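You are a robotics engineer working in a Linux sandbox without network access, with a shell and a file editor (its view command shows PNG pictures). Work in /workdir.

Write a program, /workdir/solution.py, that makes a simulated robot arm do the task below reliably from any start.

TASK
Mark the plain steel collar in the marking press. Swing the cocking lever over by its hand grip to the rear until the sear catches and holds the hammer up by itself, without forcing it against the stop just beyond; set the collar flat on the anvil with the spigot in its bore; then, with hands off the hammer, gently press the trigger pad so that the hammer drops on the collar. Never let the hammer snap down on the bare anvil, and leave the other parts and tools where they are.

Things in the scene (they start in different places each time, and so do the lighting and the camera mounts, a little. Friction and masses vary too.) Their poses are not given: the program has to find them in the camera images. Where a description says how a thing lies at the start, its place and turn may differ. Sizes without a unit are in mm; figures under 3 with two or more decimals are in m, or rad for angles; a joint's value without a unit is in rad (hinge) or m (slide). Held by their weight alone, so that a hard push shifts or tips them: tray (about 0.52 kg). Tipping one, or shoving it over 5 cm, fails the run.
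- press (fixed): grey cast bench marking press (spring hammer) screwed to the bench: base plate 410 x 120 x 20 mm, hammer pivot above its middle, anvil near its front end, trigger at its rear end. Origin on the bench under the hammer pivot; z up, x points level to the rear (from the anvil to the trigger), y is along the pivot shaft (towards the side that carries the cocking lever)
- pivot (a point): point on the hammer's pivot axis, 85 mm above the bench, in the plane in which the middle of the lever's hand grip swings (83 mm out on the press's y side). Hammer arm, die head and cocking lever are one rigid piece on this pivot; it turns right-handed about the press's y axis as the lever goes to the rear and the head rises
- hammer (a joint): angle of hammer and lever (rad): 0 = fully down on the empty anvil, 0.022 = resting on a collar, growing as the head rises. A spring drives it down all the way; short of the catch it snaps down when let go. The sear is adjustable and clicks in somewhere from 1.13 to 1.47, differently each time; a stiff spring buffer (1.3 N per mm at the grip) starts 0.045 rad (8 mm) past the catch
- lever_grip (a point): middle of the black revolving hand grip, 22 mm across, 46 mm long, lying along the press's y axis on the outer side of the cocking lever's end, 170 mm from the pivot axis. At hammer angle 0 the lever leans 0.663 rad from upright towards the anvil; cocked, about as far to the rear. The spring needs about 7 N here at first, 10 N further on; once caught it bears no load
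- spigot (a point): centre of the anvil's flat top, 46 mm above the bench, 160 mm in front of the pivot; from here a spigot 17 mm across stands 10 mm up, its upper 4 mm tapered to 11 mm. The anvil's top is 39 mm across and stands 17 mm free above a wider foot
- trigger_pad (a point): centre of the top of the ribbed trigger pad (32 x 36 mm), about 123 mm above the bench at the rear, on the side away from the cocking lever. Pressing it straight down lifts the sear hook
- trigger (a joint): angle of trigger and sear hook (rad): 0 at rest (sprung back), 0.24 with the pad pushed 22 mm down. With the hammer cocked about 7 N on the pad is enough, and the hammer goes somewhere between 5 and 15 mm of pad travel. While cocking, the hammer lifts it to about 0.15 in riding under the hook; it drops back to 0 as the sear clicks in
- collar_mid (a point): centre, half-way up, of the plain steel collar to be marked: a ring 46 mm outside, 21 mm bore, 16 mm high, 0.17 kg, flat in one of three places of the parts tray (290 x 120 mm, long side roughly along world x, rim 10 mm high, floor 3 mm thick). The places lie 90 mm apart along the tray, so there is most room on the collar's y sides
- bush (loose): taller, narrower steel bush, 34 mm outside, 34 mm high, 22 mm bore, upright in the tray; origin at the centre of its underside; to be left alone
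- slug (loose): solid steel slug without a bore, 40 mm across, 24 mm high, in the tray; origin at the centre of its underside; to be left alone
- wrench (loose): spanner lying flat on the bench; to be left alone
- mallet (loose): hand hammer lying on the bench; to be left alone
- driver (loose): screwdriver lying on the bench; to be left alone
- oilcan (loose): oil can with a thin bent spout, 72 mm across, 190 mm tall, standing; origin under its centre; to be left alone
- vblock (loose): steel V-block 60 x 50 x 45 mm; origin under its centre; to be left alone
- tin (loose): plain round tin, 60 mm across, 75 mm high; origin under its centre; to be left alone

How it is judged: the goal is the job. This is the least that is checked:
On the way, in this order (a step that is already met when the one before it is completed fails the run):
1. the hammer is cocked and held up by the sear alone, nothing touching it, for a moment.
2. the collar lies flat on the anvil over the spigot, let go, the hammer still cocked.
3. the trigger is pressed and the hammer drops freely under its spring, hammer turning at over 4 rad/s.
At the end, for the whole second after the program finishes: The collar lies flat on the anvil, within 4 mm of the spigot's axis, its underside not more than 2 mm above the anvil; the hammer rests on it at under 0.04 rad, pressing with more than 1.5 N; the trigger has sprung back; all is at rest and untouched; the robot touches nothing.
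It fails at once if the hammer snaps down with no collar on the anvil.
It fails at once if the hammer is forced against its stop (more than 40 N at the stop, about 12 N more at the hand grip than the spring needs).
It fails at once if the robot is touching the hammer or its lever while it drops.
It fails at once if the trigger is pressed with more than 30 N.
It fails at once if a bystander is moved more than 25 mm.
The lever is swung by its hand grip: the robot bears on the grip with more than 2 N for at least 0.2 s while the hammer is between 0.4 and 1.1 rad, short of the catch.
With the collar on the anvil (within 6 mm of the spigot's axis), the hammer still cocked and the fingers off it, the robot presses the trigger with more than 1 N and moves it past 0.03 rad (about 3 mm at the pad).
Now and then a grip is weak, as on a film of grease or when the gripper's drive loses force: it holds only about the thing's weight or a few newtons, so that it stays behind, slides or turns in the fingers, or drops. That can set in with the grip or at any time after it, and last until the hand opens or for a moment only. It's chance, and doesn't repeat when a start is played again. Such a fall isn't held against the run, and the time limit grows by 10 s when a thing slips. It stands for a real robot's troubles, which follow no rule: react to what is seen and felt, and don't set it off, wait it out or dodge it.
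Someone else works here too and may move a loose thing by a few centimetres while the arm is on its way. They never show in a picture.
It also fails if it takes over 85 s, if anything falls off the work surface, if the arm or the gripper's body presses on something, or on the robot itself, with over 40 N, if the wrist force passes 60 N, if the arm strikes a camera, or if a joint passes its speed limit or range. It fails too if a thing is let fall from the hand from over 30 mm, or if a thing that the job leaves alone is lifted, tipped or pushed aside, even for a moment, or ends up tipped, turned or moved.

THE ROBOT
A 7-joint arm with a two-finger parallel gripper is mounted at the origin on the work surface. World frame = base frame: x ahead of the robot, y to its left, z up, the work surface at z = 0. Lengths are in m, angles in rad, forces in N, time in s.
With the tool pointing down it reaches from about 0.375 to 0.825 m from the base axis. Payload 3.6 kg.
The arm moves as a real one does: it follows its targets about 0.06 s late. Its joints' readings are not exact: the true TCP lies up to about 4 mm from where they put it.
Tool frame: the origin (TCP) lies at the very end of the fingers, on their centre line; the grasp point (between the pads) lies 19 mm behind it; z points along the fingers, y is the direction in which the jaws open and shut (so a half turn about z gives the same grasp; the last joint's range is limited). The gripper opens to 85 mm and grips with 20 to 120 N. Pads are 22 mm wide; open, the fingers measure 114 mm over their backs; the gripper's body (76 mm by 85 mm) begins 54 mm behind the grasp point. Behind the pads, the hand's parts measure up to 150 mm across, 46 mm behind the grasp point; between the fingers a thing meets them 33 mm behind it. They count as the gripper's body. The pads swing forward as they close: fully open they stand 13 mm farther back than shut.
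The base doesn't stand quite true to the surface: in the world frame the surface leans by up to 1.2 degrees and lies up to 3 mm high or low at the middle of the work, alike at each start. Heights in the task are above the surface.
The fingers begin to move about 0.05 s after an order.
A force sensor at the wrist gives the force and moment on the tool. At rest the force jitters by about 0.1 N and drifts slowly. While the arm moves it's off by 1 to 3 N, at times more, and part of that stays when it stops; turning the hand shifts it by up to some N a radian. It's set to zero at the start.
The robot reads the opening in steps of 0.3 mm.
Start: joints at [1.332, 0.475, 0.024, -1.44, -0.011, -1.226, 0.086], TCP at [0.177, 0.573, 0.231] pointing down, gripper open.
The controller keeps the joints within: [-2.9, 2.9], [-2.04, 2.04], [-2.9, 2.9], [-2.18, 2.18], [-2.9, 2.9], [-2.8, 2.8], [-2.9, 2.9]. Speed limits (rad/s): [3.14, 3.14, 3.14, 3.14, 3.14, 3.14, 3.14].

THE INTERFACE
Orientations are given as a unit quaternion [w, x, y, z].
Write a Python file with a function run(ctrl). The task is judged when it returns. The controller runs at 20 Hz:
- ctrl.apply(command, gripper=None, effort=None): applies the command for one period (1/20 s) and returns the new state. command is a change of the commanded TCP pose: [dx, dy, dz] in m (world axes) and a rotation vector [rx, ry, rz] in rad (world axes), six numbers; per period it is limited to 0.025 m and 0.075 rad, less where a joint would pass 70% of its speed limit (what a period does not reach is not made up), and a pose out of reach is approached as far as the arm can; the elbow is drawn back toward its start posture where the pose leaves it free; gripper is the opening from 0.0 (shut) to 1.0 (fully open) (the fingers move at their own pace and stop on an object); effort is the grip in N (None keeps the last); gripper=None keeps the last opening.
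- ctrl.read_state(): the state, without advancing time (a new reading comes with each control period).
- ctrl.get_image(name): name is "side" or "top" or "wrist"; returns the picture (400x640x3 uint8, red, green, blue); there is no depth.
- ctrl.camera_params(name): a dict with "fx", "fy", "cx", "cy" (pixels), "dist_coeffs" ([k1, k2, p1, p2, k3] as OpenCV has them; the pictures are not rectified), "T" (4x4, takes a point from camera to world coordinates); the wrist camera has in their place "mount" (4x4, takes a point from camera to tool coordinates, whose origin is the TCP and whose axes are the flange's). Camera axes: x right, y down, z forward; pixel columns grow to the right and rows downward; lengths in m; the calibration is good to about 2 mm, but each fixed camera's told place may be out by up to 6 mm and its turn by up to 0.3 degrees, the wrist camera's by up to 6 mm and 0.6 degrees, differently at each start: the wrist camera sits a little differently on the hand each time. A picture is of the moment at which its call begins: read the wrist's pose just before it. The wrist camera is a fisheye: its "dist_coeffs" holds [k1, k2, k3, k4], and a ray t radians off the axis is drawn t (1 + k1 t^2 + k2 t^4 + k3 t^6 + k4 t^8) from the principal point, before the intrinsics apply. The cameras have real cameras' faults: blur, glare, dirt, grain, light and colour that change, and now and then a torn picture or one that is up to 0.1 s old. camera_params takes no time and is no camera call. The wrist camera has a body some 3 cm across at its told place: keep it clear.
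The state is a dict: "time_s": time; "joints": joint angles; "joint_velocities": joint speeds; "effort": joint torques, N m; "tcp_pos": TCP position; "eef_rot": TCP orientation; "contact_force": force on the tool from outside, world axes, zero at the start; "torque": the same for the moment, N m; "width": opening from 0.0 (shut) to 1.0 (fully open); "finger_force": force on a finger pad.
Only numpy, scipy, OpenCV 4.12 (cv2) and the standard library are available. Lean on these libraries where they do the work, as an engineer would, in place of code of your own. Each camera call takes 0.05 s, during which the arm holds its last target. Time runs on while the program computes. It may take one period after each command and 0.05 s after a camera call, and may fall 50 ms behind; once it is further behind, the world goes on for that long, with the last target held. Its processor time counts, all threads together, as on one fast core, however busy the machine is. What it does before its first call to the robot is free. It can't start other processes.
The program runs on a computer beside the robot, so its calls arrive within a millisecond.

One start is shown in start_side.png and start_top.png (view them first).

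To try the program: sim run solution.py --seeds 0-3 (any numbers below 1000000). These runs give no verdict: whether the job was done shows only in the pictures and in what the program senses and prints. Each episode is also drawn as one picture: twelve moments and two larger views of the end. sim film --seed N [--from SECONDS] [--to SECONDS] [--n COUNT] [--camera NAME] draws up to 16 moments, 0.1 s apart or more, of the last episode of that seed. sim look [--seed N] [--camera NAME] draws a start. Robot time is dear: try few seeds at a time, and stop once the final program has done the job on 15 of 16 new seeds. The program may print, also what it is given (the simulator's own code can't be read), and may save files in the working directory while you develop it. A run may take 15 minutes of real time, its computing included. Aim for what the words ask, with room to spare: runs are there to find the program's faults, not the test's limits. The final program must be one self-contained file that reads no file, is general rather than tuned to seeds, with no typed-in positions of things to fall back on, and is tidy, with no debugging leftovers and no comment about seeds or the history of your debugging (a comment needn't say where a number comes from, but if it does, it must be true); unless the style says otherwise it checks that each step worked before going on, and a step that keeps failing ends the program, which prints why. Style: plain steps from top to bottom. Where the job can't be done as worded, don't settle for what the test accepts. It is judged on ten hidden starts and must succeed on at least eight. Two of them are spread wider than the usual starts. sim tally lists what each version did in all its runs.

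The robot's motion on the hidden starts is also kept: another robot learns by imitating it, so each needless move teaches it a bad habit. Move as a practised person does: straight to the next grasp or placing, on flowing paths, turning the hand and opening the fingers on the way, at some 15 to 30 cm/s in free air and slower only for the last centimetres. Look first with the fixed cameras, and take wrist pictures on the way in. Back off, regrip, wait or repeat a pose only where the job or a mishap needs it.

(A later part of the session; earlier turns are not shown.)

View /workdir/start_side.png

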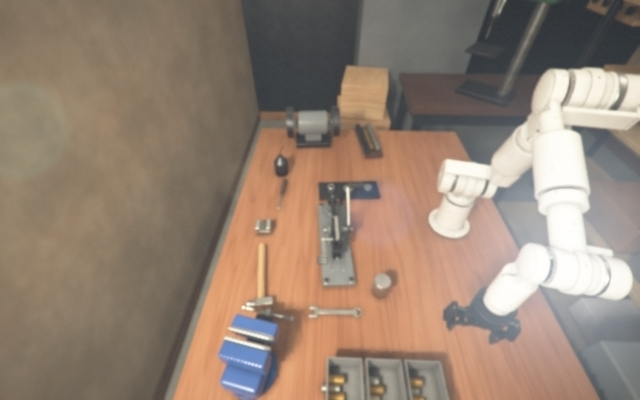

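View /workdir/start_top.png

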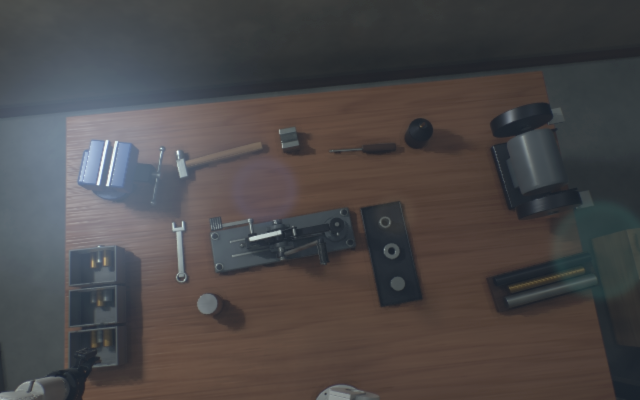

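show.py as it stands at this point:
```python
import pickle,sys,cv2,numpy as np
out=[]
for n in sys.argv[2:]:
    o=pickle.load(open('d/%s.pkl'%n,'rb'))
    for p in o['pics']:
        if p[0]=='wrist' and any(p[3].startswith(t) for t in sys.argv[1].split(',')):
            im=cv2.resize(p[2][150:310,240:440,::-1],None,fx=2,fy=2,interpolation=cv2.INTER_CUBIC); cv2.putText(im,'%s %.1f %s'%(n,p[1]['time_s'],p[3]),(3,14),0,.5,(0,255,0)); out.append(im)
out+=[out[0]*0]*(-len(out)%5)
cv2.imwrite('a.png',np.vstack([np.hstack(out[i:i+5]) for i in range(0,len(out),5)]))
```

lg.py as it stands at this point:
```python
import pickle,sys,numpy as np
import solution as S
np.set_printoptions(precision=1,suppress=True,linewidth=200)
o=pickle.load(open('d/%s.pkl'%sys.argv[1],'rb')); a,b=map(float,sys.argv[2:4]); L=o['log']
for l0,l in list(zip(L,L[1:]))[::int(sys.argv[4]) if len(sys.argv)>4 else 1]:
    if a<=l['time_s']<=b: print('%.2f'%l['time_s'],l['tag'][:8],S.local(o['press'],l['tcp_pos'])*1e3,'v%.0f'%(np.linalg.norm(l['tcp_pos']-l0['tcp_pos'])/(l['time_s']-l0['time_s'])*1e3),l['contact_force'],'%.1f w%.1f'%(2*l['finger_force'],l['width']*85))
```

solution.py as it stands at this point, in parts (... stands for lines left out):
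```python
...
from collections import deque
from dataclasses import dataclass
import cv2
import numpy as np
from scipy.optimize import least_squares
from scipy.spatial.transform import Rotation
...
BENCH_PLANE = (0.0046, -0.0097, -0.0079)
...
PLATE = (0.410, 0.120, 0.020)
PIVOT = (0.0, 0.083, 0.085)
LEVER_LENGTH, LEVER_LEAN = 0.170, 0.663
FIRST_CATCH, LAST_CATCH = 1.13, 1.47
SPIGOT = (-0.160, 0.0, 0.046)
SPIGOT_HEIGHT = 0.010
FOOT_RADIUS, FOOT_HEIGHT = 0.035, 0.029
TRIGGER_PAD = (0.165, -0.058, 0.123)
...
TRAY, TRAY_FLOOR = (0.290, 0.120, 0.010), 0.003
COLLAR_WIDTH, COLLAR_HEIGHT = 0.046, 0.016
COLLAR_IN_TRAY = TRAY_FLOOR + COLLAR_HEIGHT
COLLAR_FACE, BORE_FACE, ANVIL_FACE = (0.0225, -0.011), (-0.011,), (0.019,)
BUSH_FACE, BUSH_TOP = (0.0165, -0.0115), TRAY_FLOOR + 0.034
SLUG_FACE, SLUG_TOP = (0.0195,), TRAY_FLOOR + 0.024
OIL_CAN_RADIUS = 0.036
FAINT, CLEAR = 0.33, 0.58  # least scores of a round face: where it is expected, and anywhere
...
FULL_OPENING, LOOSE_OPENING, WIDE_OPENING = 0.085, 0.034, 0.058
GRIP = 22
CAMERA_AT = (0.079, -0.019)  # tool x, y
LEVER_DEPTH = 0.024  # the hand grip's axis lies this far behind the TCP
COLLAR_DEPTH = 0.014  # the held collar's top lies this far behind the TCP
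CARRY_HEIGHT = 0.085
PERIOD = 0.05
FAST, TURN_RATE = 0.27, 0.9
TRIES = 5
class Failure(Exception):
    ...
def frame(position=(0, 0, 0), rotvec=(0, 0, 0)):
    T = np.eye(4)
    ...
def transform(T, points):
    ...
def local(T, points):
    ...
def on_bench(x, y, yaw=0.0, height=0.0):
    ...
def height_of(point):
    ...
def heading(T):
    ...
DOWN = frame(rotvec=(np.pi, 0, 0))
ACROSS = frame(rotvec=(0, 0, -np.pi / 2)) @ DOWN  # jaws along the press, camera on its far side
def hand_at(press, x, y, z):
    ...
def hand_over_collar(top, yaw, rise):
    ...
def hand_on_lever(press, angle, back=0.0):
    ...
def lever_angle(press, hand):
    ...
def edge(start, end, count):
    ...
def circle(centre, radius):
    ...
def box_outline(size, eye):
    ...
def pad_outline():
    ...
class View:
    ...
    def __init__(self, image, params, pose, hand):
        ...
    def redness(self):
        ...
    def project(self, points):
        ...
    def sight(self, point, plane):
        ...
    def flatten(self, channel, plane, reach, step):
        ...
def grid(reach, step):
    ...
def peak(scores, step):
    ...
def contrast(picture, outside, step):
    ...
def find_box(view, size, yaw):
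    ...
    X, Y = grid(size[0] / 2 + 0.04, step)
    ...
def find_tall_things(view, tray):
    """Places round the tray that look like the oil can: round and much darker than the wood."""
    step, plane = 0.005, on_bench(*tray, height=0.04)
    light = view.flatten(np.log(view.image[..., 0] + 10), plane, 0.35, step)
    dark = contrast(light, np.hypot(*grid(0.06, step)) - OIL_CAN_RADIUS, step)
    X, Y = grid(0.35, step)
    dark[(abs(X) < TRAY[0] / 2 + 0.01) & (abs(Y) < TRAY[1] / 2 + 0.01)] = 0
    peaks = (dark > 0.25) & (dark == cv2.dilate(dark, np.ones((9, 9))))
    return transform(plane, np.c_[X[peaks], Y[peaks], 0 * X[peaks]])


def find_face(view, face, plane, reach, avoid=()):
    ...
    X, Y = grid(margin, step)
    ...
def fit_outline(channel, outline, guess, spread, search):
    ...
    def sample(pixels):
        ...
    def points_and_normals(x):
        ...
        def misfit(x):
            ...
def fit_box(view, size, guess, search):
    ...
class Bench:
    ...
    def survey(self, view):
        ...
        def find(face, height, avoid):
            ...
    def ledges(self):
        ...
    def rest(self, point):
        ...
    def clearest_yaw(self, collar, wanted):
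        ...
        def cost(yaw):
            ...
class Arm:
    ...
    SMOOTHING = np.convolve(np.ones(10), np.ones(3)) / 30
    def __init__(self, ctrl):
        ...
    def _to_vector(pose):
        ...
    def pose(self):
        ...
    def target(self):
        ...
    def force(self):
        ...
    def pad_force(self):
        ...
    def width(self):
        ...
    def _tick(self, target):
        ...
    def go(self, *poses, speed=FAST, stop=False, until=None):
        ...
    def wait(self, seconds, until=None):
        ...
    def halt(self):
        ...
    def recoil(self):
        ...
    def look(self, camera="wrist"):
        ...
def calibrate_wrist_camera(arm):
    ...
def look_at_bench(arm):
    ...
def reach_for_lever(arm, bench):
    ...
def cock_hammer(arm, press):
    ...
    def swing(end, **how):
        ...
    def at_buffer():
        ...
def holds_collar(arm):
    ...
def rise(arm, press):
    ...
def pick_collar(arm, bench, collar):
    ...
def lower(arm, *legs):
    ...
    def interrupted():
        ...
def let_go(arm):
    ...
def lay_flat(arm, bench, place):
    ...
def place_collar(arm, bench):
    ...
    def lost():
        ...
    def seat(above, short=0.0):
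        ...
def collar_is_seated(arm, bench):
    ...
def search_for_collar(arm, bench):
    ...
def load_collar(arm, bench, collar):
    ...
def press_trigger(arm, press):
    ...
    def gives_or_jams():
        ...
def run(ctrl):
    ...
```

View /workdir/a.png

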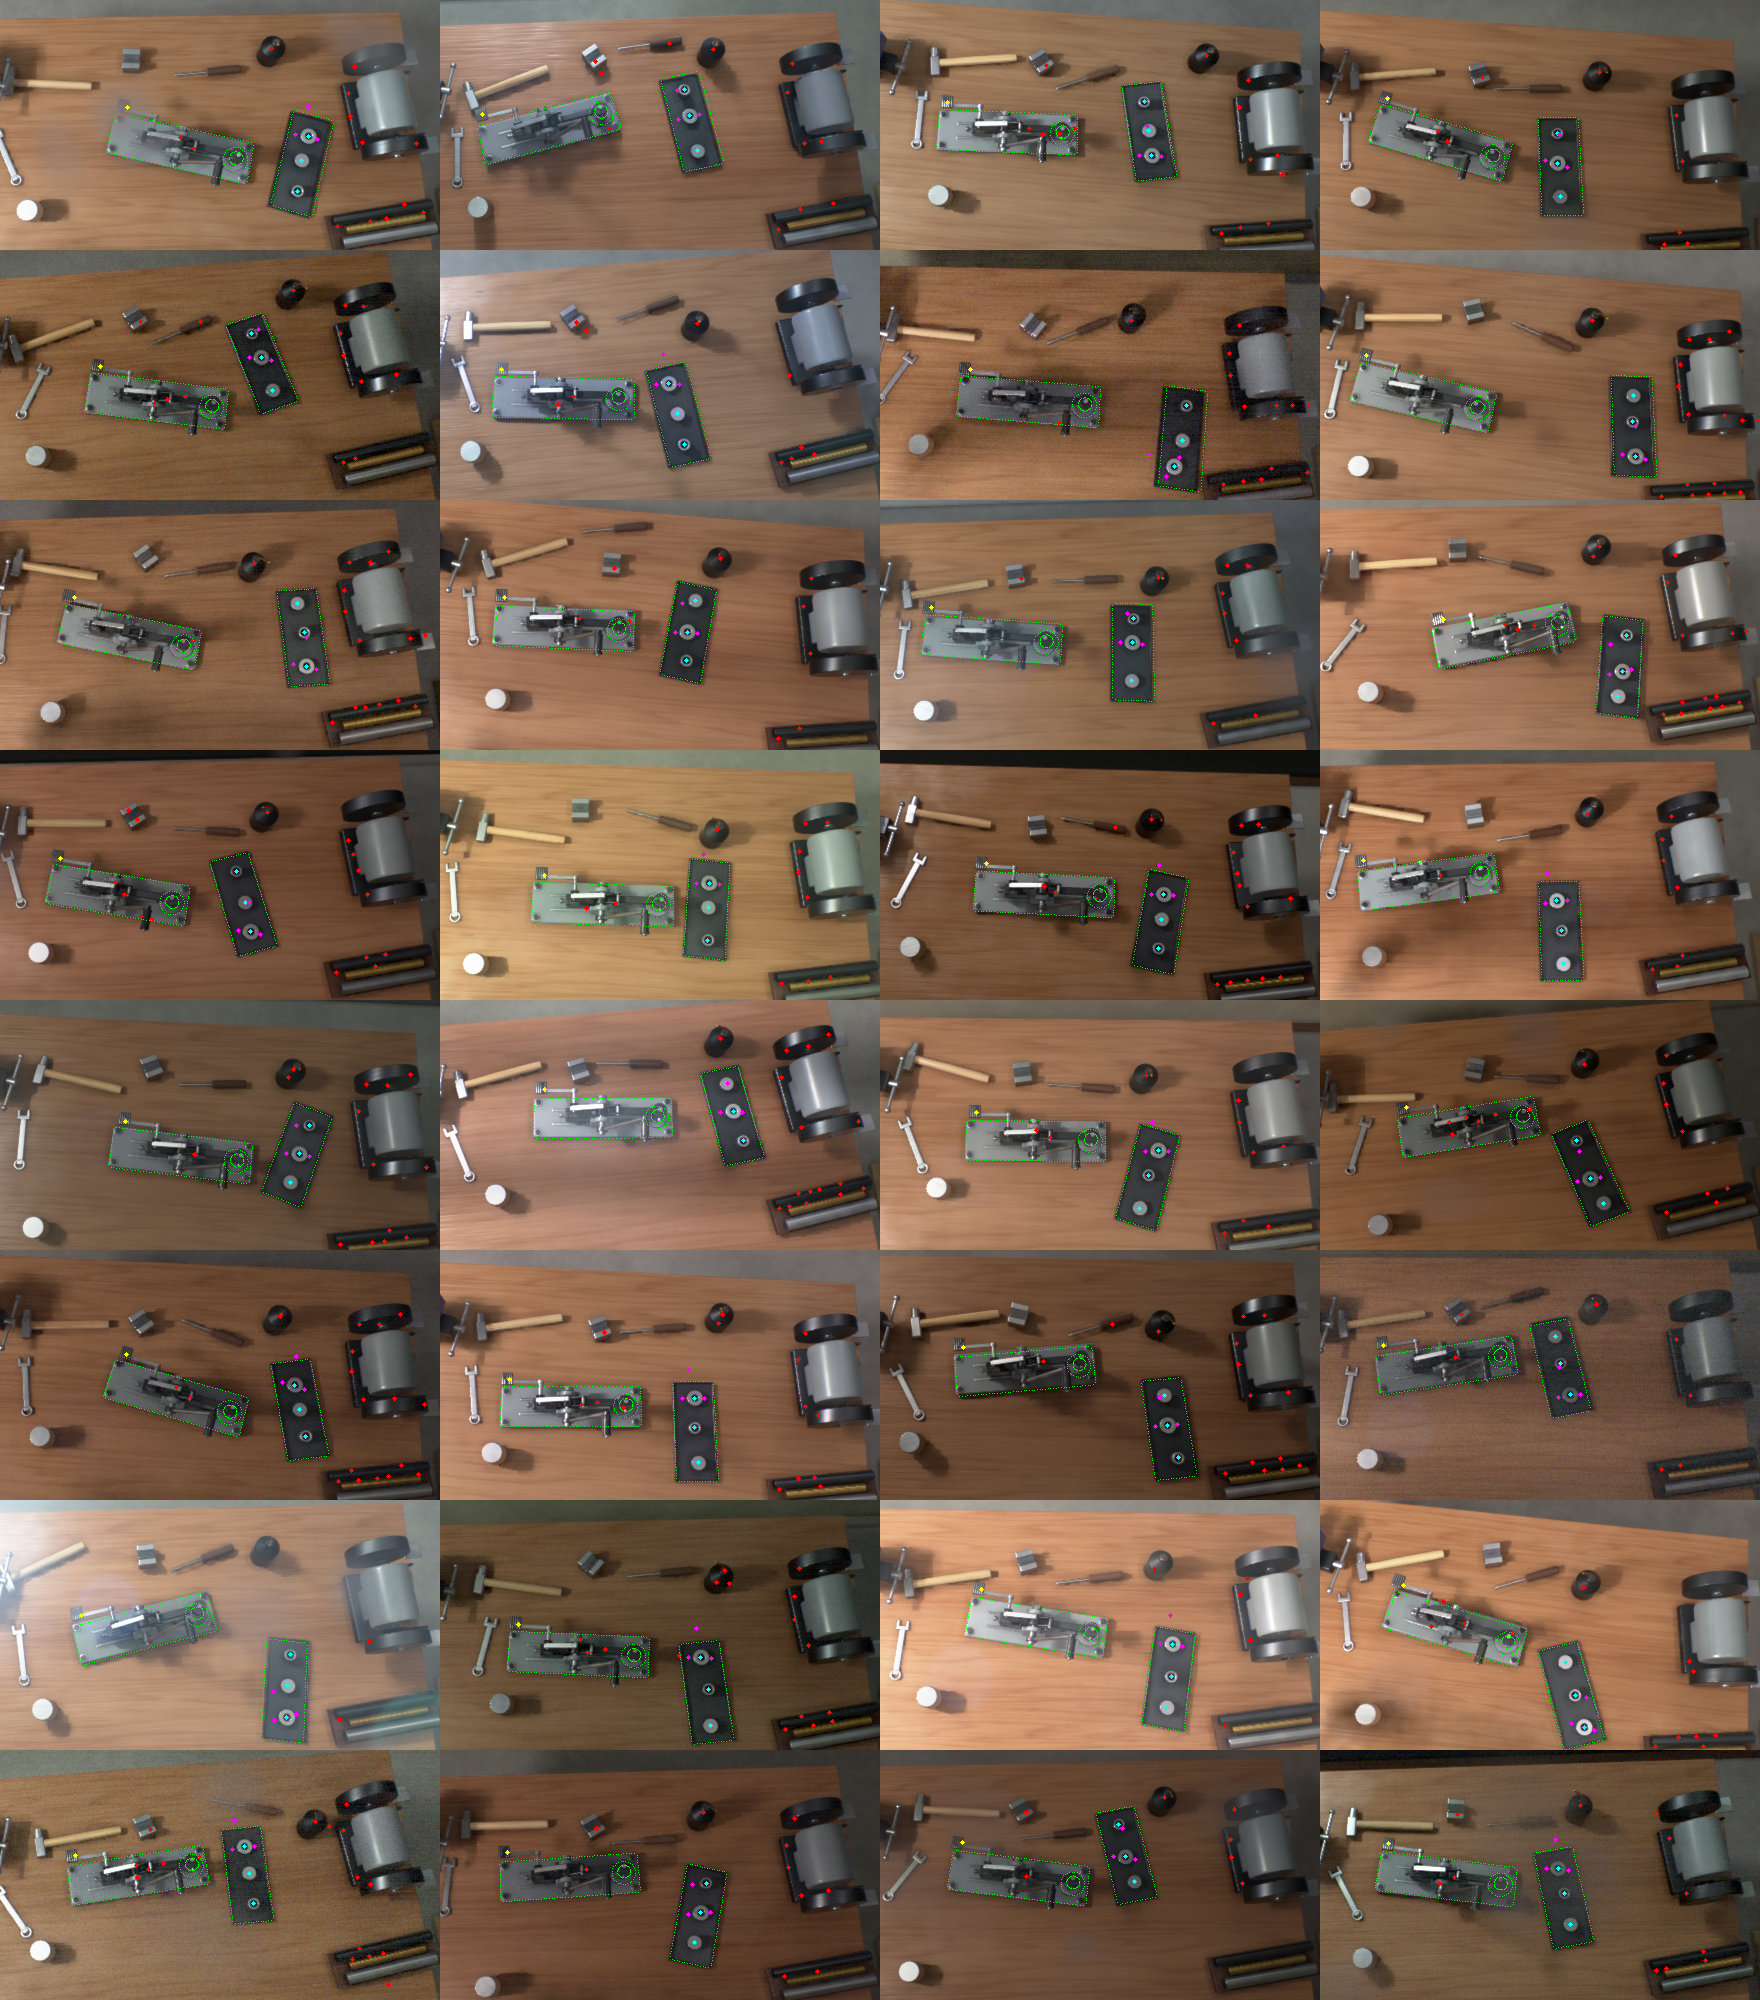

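```bash
cd /workdir; sed -i 's/on_bench(\*tray, height=0.04)/on_bench(*tray, height=0.07)/' solution.py; cat solution.py wrap.py > dev.py; sim run dev.py --seeds 0,1,2,4,5,105
```

```text
seed 0: ran (21.91 s, 0.16 s of it while the program computed)
  peaks (forces smoothed over 0.04 s; joint_speed as a share of its limit): {'wrist_N': 16.27, 'joint_speed': 0.45}
  printed:
    mount [ 6.  -1.5  1.1] presscorr [0.1 5.2]
    The collar is marked.
    log r85319 spigot [-158.9    0.8   46. ]
seed 1: ran (20.97 s, 0.17 s of it while the program computed)
  peaks (forces smoothed over 0.04 s; joint_speed as a share of its limit): {'wrist_N': 16.11, 'joint_speed': 0.36}
  printed:
    mount [ 5.9  4.5 -1.2] presscorr [ 6.6 -5.7]
    The collar is marked.
    log r68056 spigot [-156.     1.6   46. ]
seed 2: ran (21.62 s, 0.17 s of it while the program computed)
  peaks (forces smoothed over 0.04 s; joint_speed as a share of its limit): {'wrist_N': 16.88, 'joint_speed': 0.45}
  printed:
    mount [ 7.7 -0.4 -1.8] presscorr [-3.6  0.5]
    The collar is marked.
    log r79545 spigot [-154.7    0.2   46. ]
seed 4: ran (20.6 s, 0.15 s of it while the program computed)
  peaks (forces smoothed over 0.04 s; joint_speed as a share of its limit): {'wrist_N': 17.44, 'joint_speed': 0.44}
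  printed:
    mount [ 1.8  0.2 -5.5] presscorr [6.  5.9]
    The collar is marked.
    log r69152 spigot [-156.7    1.1   46. ]
seed 5: ran (24.03 s, 0.73 s of it while the program computed)
  peaks (forces smoothed over 0.04 s; joint_speed as a share of its limit): {'wrist_N': 16.66, 'joint_speed': 0.42}
  printed:
    mount [-0.7 -1.  -5. ] presscorr [2.7 4.9]
    The collar is not on the anvil yet; looking for it again.
    The collar is not on the anvil yet; looking for it again.
    The collar is not on the anvil yet; looking for it again.
    The collar is not on the anvil yet; looking for it again.
    The collar is not on the anvil yet; looking for it again.
    The collar is not on the anvil yet; looking for it again.
    Stopped: the collar does not get onto the anvil
    log r77906 spigot [-160.    0.   46.]
seed 105: ran (20.77 s, 0.17 s of it while the program computed)
  peaks (forces smoothed over 0.04 s; joint_speed as a share of its limit): {'wrist_N': 16.22, 'joint_speed': 0.47}
  printed:
    mount [ 1.2 -4.9  0.9] presscorr [-4.8 -4.6]
    The collar is marked.
    log r73746 spigot [-157.2    3.3   46. ]
seed 0 drawn, picture: /workdir/pics/film_20_0.png
seed 1 drawn, picture: /workdir/pics/film_20_1.png
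seed 2 drawn, picture: /workdir/pics/film_20_2.png
seed 4 drawn, picture: /workdir/pics/film_20_4.png
seed 5 drawn, picture: /workdir/pics/film_20_5.png
seed 105 drawn, picture: /workdir/pics/film_20_105.png
6 run
```

```bash
cd /workdir; python3 show.py pick,place,search,collar r77906; python3 lg.py r77906 10 17 1
```

View /workdir/a.png

```text
10.03 pick_col [-309.3  -53.8   44.3] v55 [ 2.6 -1.4  1.3] 0.0 w57.9
10.08 pick_col [-309.1  -54.3   41.6] v54 [ 2.8 -1.8  0.8] 0.0 w57.9
10.13 pick_col [-308.7  -54.7   37.8] v77 [ 3.2 -0.7  0.4] 0.0 w57.9
10.18 pick_col [-308.5  -54.9   34.1] v75 [ 3.2 -0.8  0.5] 0.0 w57.9
10.23 pick_col [-308.4  -55.    30.4] v72 [ 3.4 -1.3 -0.2] 0.0 w57.9
10.28 pick_col [-308.4  -55.    27. ] v69 [ 2.6 -2.  -0.7] 0.0 w57.9
10.33 pick_col [-308.4  -54.8   23.7] v66 [ 2.6 -1.   0.6] 0.0 w57.9
10.38 pick_col [-308.5  -54.6   20.5] v63 [ 2.6 -1.3 -0.3] 0.0 w57.9
10.43 pick_col [-308.5  -54.4   17.6] v58 [ 2.3 -0.4 -0.1] 0.0 w57.9
10.48 pick_col [-308.6  -54.2   15. ] v52 [ 3.  -1.  -0.3] 0.0 w57.9
10.53 pick_col [-308.6  -54.    12.8] v44 [ 3. -1.  0.] 0.0 w57.9
10.58 pick_col [-308.6  -54.    11. ] v37 [ 3.1 -1.5 -0. ] 0.0 w57.9
10.63 pick_col [-308.6  -54.     9.5] v30 [ 3. -1.  0.] 0.0 w57.9
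10.68 pick_col [-308.7  -54.     8.2] v25 [ 2.6 -0.9 -0.2] 0.0 w57.9
10.73 pick_col [-308.7  -54.     7.2] v20 [ 3.2 -1.2  0.3] 0.0 w57.9
10.78 pick_col [-308.7  -53.9    6.4] v15 [ 3.2 -1.2  0.2] 0.0 w57.9
10.83 pick_col [-308.7  -53.9    5.9] v10 [ 2.8 -1.   0.2] 0.0 w57.9
10.88 pick_col [-308.7  -53.9    5.7] v5 [ 2.7 -1.4  0.4] 0.0 w57.9
10.93 pick_col [-308.7  -53.9    5.5] v4 [ 2.8 -1.2  0.4] 0.0 w57.9
10.98 pick_col [-308.7  -53.8    5.3] v4 [ 2.9 -1.   0.4] 0.0 w57.9
11.03 pick_col [-308.7  -53.7    5.1] v4 [ 2.8 -1.1  0.4] 0.0 w52.3
11.08 pick_col [-308.8  -53.7    5. ] v3 [3.9 0.1 4.5] 9.1 w44.8
11.13 pick_col [-309.   -54.1    5.2] v10 [ 3.4 -0.6 11.5] 46.8 w44.3
11.23 place_co [-309.   -54.1    5.1] v0 [ 3.4 -0.6 11.7] 46.9 w44.3
11.28 place_co [-309.   -54.1    5. ] v2 [ 2.7 -1.3  2.5] 47.3 w43.7
11.33 place_co [-308.9  -54.2    4.6] v9 [ 3.4 -1.4 -1.6] 55.4 w43.7
11.38 place_co [-308.8  -53.9    5.6] v20 [ 3.4 -0.9 -2. ] 20.6 w44.3
11.43 place_co [-308.6  -53.     8.3] v58 [ 2.5 -1.3 -0.8] 15.6 w44.3
11.48 place_co [-308.6  -52.    12.3] v83 [ 2.7 -0.9 -1. ] 11.8 w44.3
11.53 place_co [-308.5  -50.9   17.5] v105 [ 2.7 -1.4 -0.3] 0.0 w43.7
11.58 search_f [-308.4  -50.6   24.1] v133 [ 3.4 -0.3 -0.8] 0.0 w36.0
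11.63 search_f [-308.4  -51.1   31.8] v154 [ 3.4 -0.9  0.4] 0.0 w41.9
11.68 search_f [-308.6  -52.    40.1] v168 [ 3.4 -2.   0.6] 0.0 w49.1
11.73 search_f [-308.7  -52.7   48.5] v169 [ 2.6 -1.3 -0.5] 0.0 w56.3
11.78 search_f [-308.7  -53.1   56.5] v159 [ 2.2 -1.4  0. ] 0.0 w57.9
11.83 search_f [-308.7  -53.3   63.7] v145 [ 2.9 -1.7  0.9] 0.0 w57.9
11.88 search_f [-308.7  -53.5   70. ] v125 [ 3.1 -2.1  0.6] 0.0 w57.9
11.93 search_f [-308.8  -53.6   75.1] v103 [ 3.3 -1.7  0.4] 0.0 w57.9
11.98 search_f [-308.8  -53.7   79.1] v81 [ 3.1 -1.1 -0. ] 0.0 w57.9
12.03 search_f [-308.8  -53.7   82.1] v60 [ 2.9 -1.5  0.6] 0.0 w57.9
12.08 search_f [-308.8  -53.7   84.1] v39 [ 3.1 -0.8 -0.2] 0.0 w57.9
12.13 search_f [-308.8  -53.7   85.1] v19 [ 3.5 -1.3  0.3] 0.0 w57.9
12.18 search_f [-308.7  -53.7   85.3] v5 [ 2.9 -1.4 -0. ] 0.0 w57.9
12.41 pick_col [-308.8  -53.7   85.3] v0 [ 2.8 -1.5 -0.2] 0.0 w57.9
12.46 pick_col [-308.5  -53.8   85.3] v6 [ 2.9 -1.2 -0.7] 0.0 w57.9
12.51 pick_col [-308.   -54.1   85.8] v15 [ 2.4 -2.  -0.4] 0.0 w57.9
12.56 pick_col [-306.   -54.8   86.7] v46 [ 2.3 -2.2 -0.4] 0.0 w57.9
12.61 pick_col [-301.9  -55.3   87.3] v84 [ 3.5 -2.3 -0.3] 0.0 w57.9
12.66 pick_col [-295.8  -54.8   87.7] v122 [ 3.3 -2.7 -0.6] 0.0 w57.9
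12.71 pick_col [-288.2  -54.4   88.2] v153 [ 2.3 -1.5 -0.8] 0.0 w57.9
12.76 pick_col [-279.4  -54.3   89. ] v175 [ 3.7 -1.3 -0. ] 0.0 w57.9
12.81 pick_col [-269.6  -54.1   90. ] v197 [ 3.4 -1.7 -0.4] 0.0 w57.9
12.86 pick_col [-258.7  -53.8   90.9] v219 [ 3.5 -1.2 -0.4] 0.0 w57.9
12.91 pick_col [-247.2  -53.6   91.4] v230 [ 2.9 -1.3 -0.8] 0.0 w57.9
12.96 pick_col [-235.8  -53.4   91.3] v227 [ 2.7 -2.7 -0.2] 0.0 w57.9
13.01 pick_col [-224.7  -53.2   90.5] v223 [ 1.7 -1.9  0.3] 0.0 w57.9
13.06 pick_col [-213.8  -53.1   89.5] v219 [ 2.6 -0.8 -0.1] 0.0 w57.9
13.16 pick_col [-204.5  -53.    88.3] v93 [ 2.7 -1.1 -0.3] 0.0 w57.9
13.21 pick_col [-205.3  -52.9   86.8] v33 [ 2.9 -1.6  0.1] 0.0 w57.9
13.26 pick_col [-204.5  -51.9   83.6] v69 [ 2.  -2.9 -0.3] 0.0 w57.9
13.36 pick_col [-196.2  -50.1   77.7] v103 [ 2.5 -0.7  0.8] 0.0 w57.9
13.41 pick_col [-193.7  -51.3   74.1] v91 [2.9 0.3 0.8] 0.0 w57.9
13.46 pick_col [-194.3  -51.8   69.1] v101 [ 3.4 -0.8  0.7] 0.0 w57.9
13.56 search_f [-196.   -49.9   62.6] v70 [ 2.6 -1.6  1.9] 0.0 w57.9
13.61 search_f [-196.9  -50.    59.7] v61 [ 2.9 -0.9  0.4] 0.0 w57.9
13.66 search_f [-197.8  -50.    56.4] v69 [ 3.  -1.6 -0.7] 0.0 w57.9
13.71 search_f [-198.6  -49.9   54.3] v45 [ 2.6 -2.1 -0.9] 0.0 w57.9
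13.76 search_f [-197.8  -49.9   53.5] v22 [ 3.4 -1.6 -0.5] 0.0 w57.9
13.81 search_f [-197.2  -50.1   53.6] v13 [ 3.5 -1.2  0.1] 0.0 w57.9
13.86 search_f [-197.   -50.1   53.5] v3 [ 3.3 -1.6 -0.7] 0.0 w57.9
13.91 search_f [-196.9  -49.2   54.8] v33 [ 3.3 -1.4 -0.6] 0.0 w57.9
13.96 search_f [-196.9  -47.7   57.7] v65 [ 3.1 -1.2 -0.4] 0.0 w57.9
14.01 search_f [-196.8  -47.1   62. ] v85 [ 3.  -1.  -0.2] 0.0 w57.9
14.06 search_f [-196.6  -47.9   66.8] v98 [ 2.7 -1.7 -1. ] 0.0 w57.9
14.11 search_f [-196.5  -48.8   71.7] v99 [ 2.3 -1.1  0. ] 0.0 w57.9
14.16 search_f [-196.3  -49.5   76.1] v89 [ 2.2 -1.5  0.3] 0.0 w57.9
14.21 search_f [-196.1  -49.9   79.6] v72 [ 3.3 -1.1  0.4] 0.0 w57.9
14.26 search_f [-195.8  -50.2   82.2] v53 [ 3.3 -1.4 -0.4] 0.0 w57.9
14.31 search_f [-195.6  -50.3   83.9] v35 [ 3.3 -1.3 -0.1] 0.0 w57.9
14.36 search_f [-195.3  -50.4   84.8] v19 [ 3.  -1.5 -0.1] 0.0 w57.9
14.41 search_f [-195.3  -50.4   85.1] v6 [ 3.  -1.4 -0.1] 0.0 w57.9
14.64 search_f [-195.6  -50.5   85.2] v1 [ 2.9 -1.4 -0.5] 0.0 w57.9
14.69 search_f [-195.7  -50.6   85.6] v10 [ 3.1 -1.6 -0.5] 0.0 w57.9
14.74 search_f [-196.1  -50.8   87. ] v29 [ 3.1 -0.7 -0.6] 0.0 w57.9
14.79 search_f [-197.   -51.2   89.3] v50 [ 3.1 -1.7 -0.6] 0.0 w57.9
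14.84 search_f [-198.5  -48.8   92.1] v78 [ 3.5 -1.6 -0.3] 0.0 w57.9
14.89 search_f [-200.4  -45.1   95.5] v108 [ 2.7 -1.6 -0.7] 0.0 w57.9
14.94 search_f [-202.8  -41.    99.6] v125 [ 3.1 -1.4 -0.9] 0.0 w57.9
14.99 search_f [-205.4  -36.8  104.1] v134 [ 3.8 -0.5 -0. ] 0.0 w57.9
15.04 search_f [-208.1  -32.6  108.6] v134 [ 3.1 -0.1 -0.1] 0.0 w57.9
15.09 search_f [-210.5  -28.5  113.1] v131 [ 2.8  0.1 -0.3] 0.0 w57.9
15.14 search_f [-212.9  -24.5  117.5] v129 [ 3.  -0.7 -0.4] 0.0 w57.9
15.19 search_f [-215.1  -20.7  121.7] v121 [ 1.5 -1.3  0.5] 0.0 w57.9
15.24 search_f [-217.1  -17.1  125.2] v108 [ 2.1 -1.4  0.5] 0.0 w57.9
15.29 search_f [-218.5  -14.   127.9] v88 [ 1.8 -2.  -0.6] 0.0 w57.9
15.34 search_f [-219.5  -12.7  129.6] v47 [ 3.1 -1.2 -0.6] 0.0 w57.9
15.39 search_f [-219.9  -12.   130.4] v23 [ 2.8 -1.4 -0.4] 0.0 w57.9
15.44 search_f [-219.9  -11.8  130.6] v5 [ 2.9 -1.2 -0.2] 0.0 w57.9
15.54 pick_col [-219.8  -11.7  130.4] v2 [ 3.  -1.1 -0.2] 0.0 w57.9
15.59 pick_col [-220.   -11.7  130.4] v4 [ 2.9 -1.1 -0.3] 0.0 w57.9
15.64 pick_col [-220.5  -11.6  130.4] v11 [ 2.9 -1.2 -0.2] 0.0 w57.9
15.69 pick_col [-221.4  -11.8  129.8] v21 [ 2.4 -1.5 -0.1] 0.0 w57.9
15.74 pick_col [-222.3  -13.5  128.5] v46 [ 2.3  1.1 -0.3] 0.0 w57.9
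15.79 pick_col [-226.6  -16.2  126.8] v107 [ 2.9 -0.9 -0.4] 0.0 w57.9
15.84 pick_col [-233.1  -19.   124.6] v149 [ 3.1 -1.9 -0.2] 0.0 w57.9
15.89 pick_col [-240.4  -22.5  121.8] v169 [ 2.3 -1.3 -0. ] 0.0 w57.9
15.94 pick_col [-248.6  -26.3  118.7] v192 [ 2.3 -0.8 -0.1] 0.0 w57.9
15.99 pick_col [-257.5  -30.3  115. ] v208 [ 2.4 -1.6 -0.2] 0.0 w57.9
16.04 pick_col [-266.5  -34.4  110.9] v215 [ 2.7 -0.9  0.1] 0.0 w57.9
16.09 pick_col [-275.6  -38.2  106.4] v217 [ 3.4 -1.4  1.1] 0.0 w57.9
16.14 pick_col [-284.8  -42.   101.5] v221 [ 2.9 -1.4  0.5] 0.0 w57.9
16.19 pick_col [-294.1  -45.5   96.4] v224 [ 3.5 -2.5 -0.9] 0.0 w57.9
16.29 search_f [-302.3  -45.7   90.3] v103 [-2.4 -1.5  2.8] 0.0 w57.9
16.34 search_f [-301.1  -50.1   86.7] v115 [ 2.3 -1.9  0.5] 0.0 w57.9
16.39 search_f [-301.   -52.9   82.6] v99 [ 3.6 -1.3 -0.3] 0.0 w57.9
16.44 search_f [-301.5  -53.9   79.5] v66 [ 3.5 -1.1 -0.6] 0.0 w57.9
16.49 search_f [-302.6  -54.3   77.6] v45 [ 3.3 -1.1 -0.2] 0.0 w57.9
16.54 search_f [-304.   -54.3   76.6] v34 [ 3.3 -1.1 -0.5] 0.0 w57.9
16.59 search_f [-305.7  -54.1   76.3] v34 [ 3.3 -0.6 -0.8] 0.0 w57.9
16.64 search_f [-307.6  -53.8   76.4] v38 [ 2.8 -0.9  0.8] 0.0 w57.9
16.69 search_f [-308.7  -53.5   76.4] v23 [ 2.3 -2.5 -0.2] 0.0 w57.9
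16.74 search_f [-307.7  -53.5   76.8] v20 [ 3.1 -1.1  0.1] 0.0 w57.9
16.79 search_f [-307.1  -53.2   77.6] v21 [ 2.3 -1.2  0. ] 0.0 w57.9
16.84 search_f [-307.2  -53.1   79.5] v39 [ 2.6 -1.1  0. ] 0.0 w57.9
16.89 search_f [-307.5  -53.3   81.6] v43 [ 3.1 -1.2  0.2] 0.0 w57.9
16.94 search_f [-307.9  -53.4   83.1] v31 [ 2.8 -1.2  0.2] 0.0 w57.9
16.99 search_f [-307.7  -53.4   83.8] v16 [ 3.2 -1.   0.3] 0.0 w57.9
```

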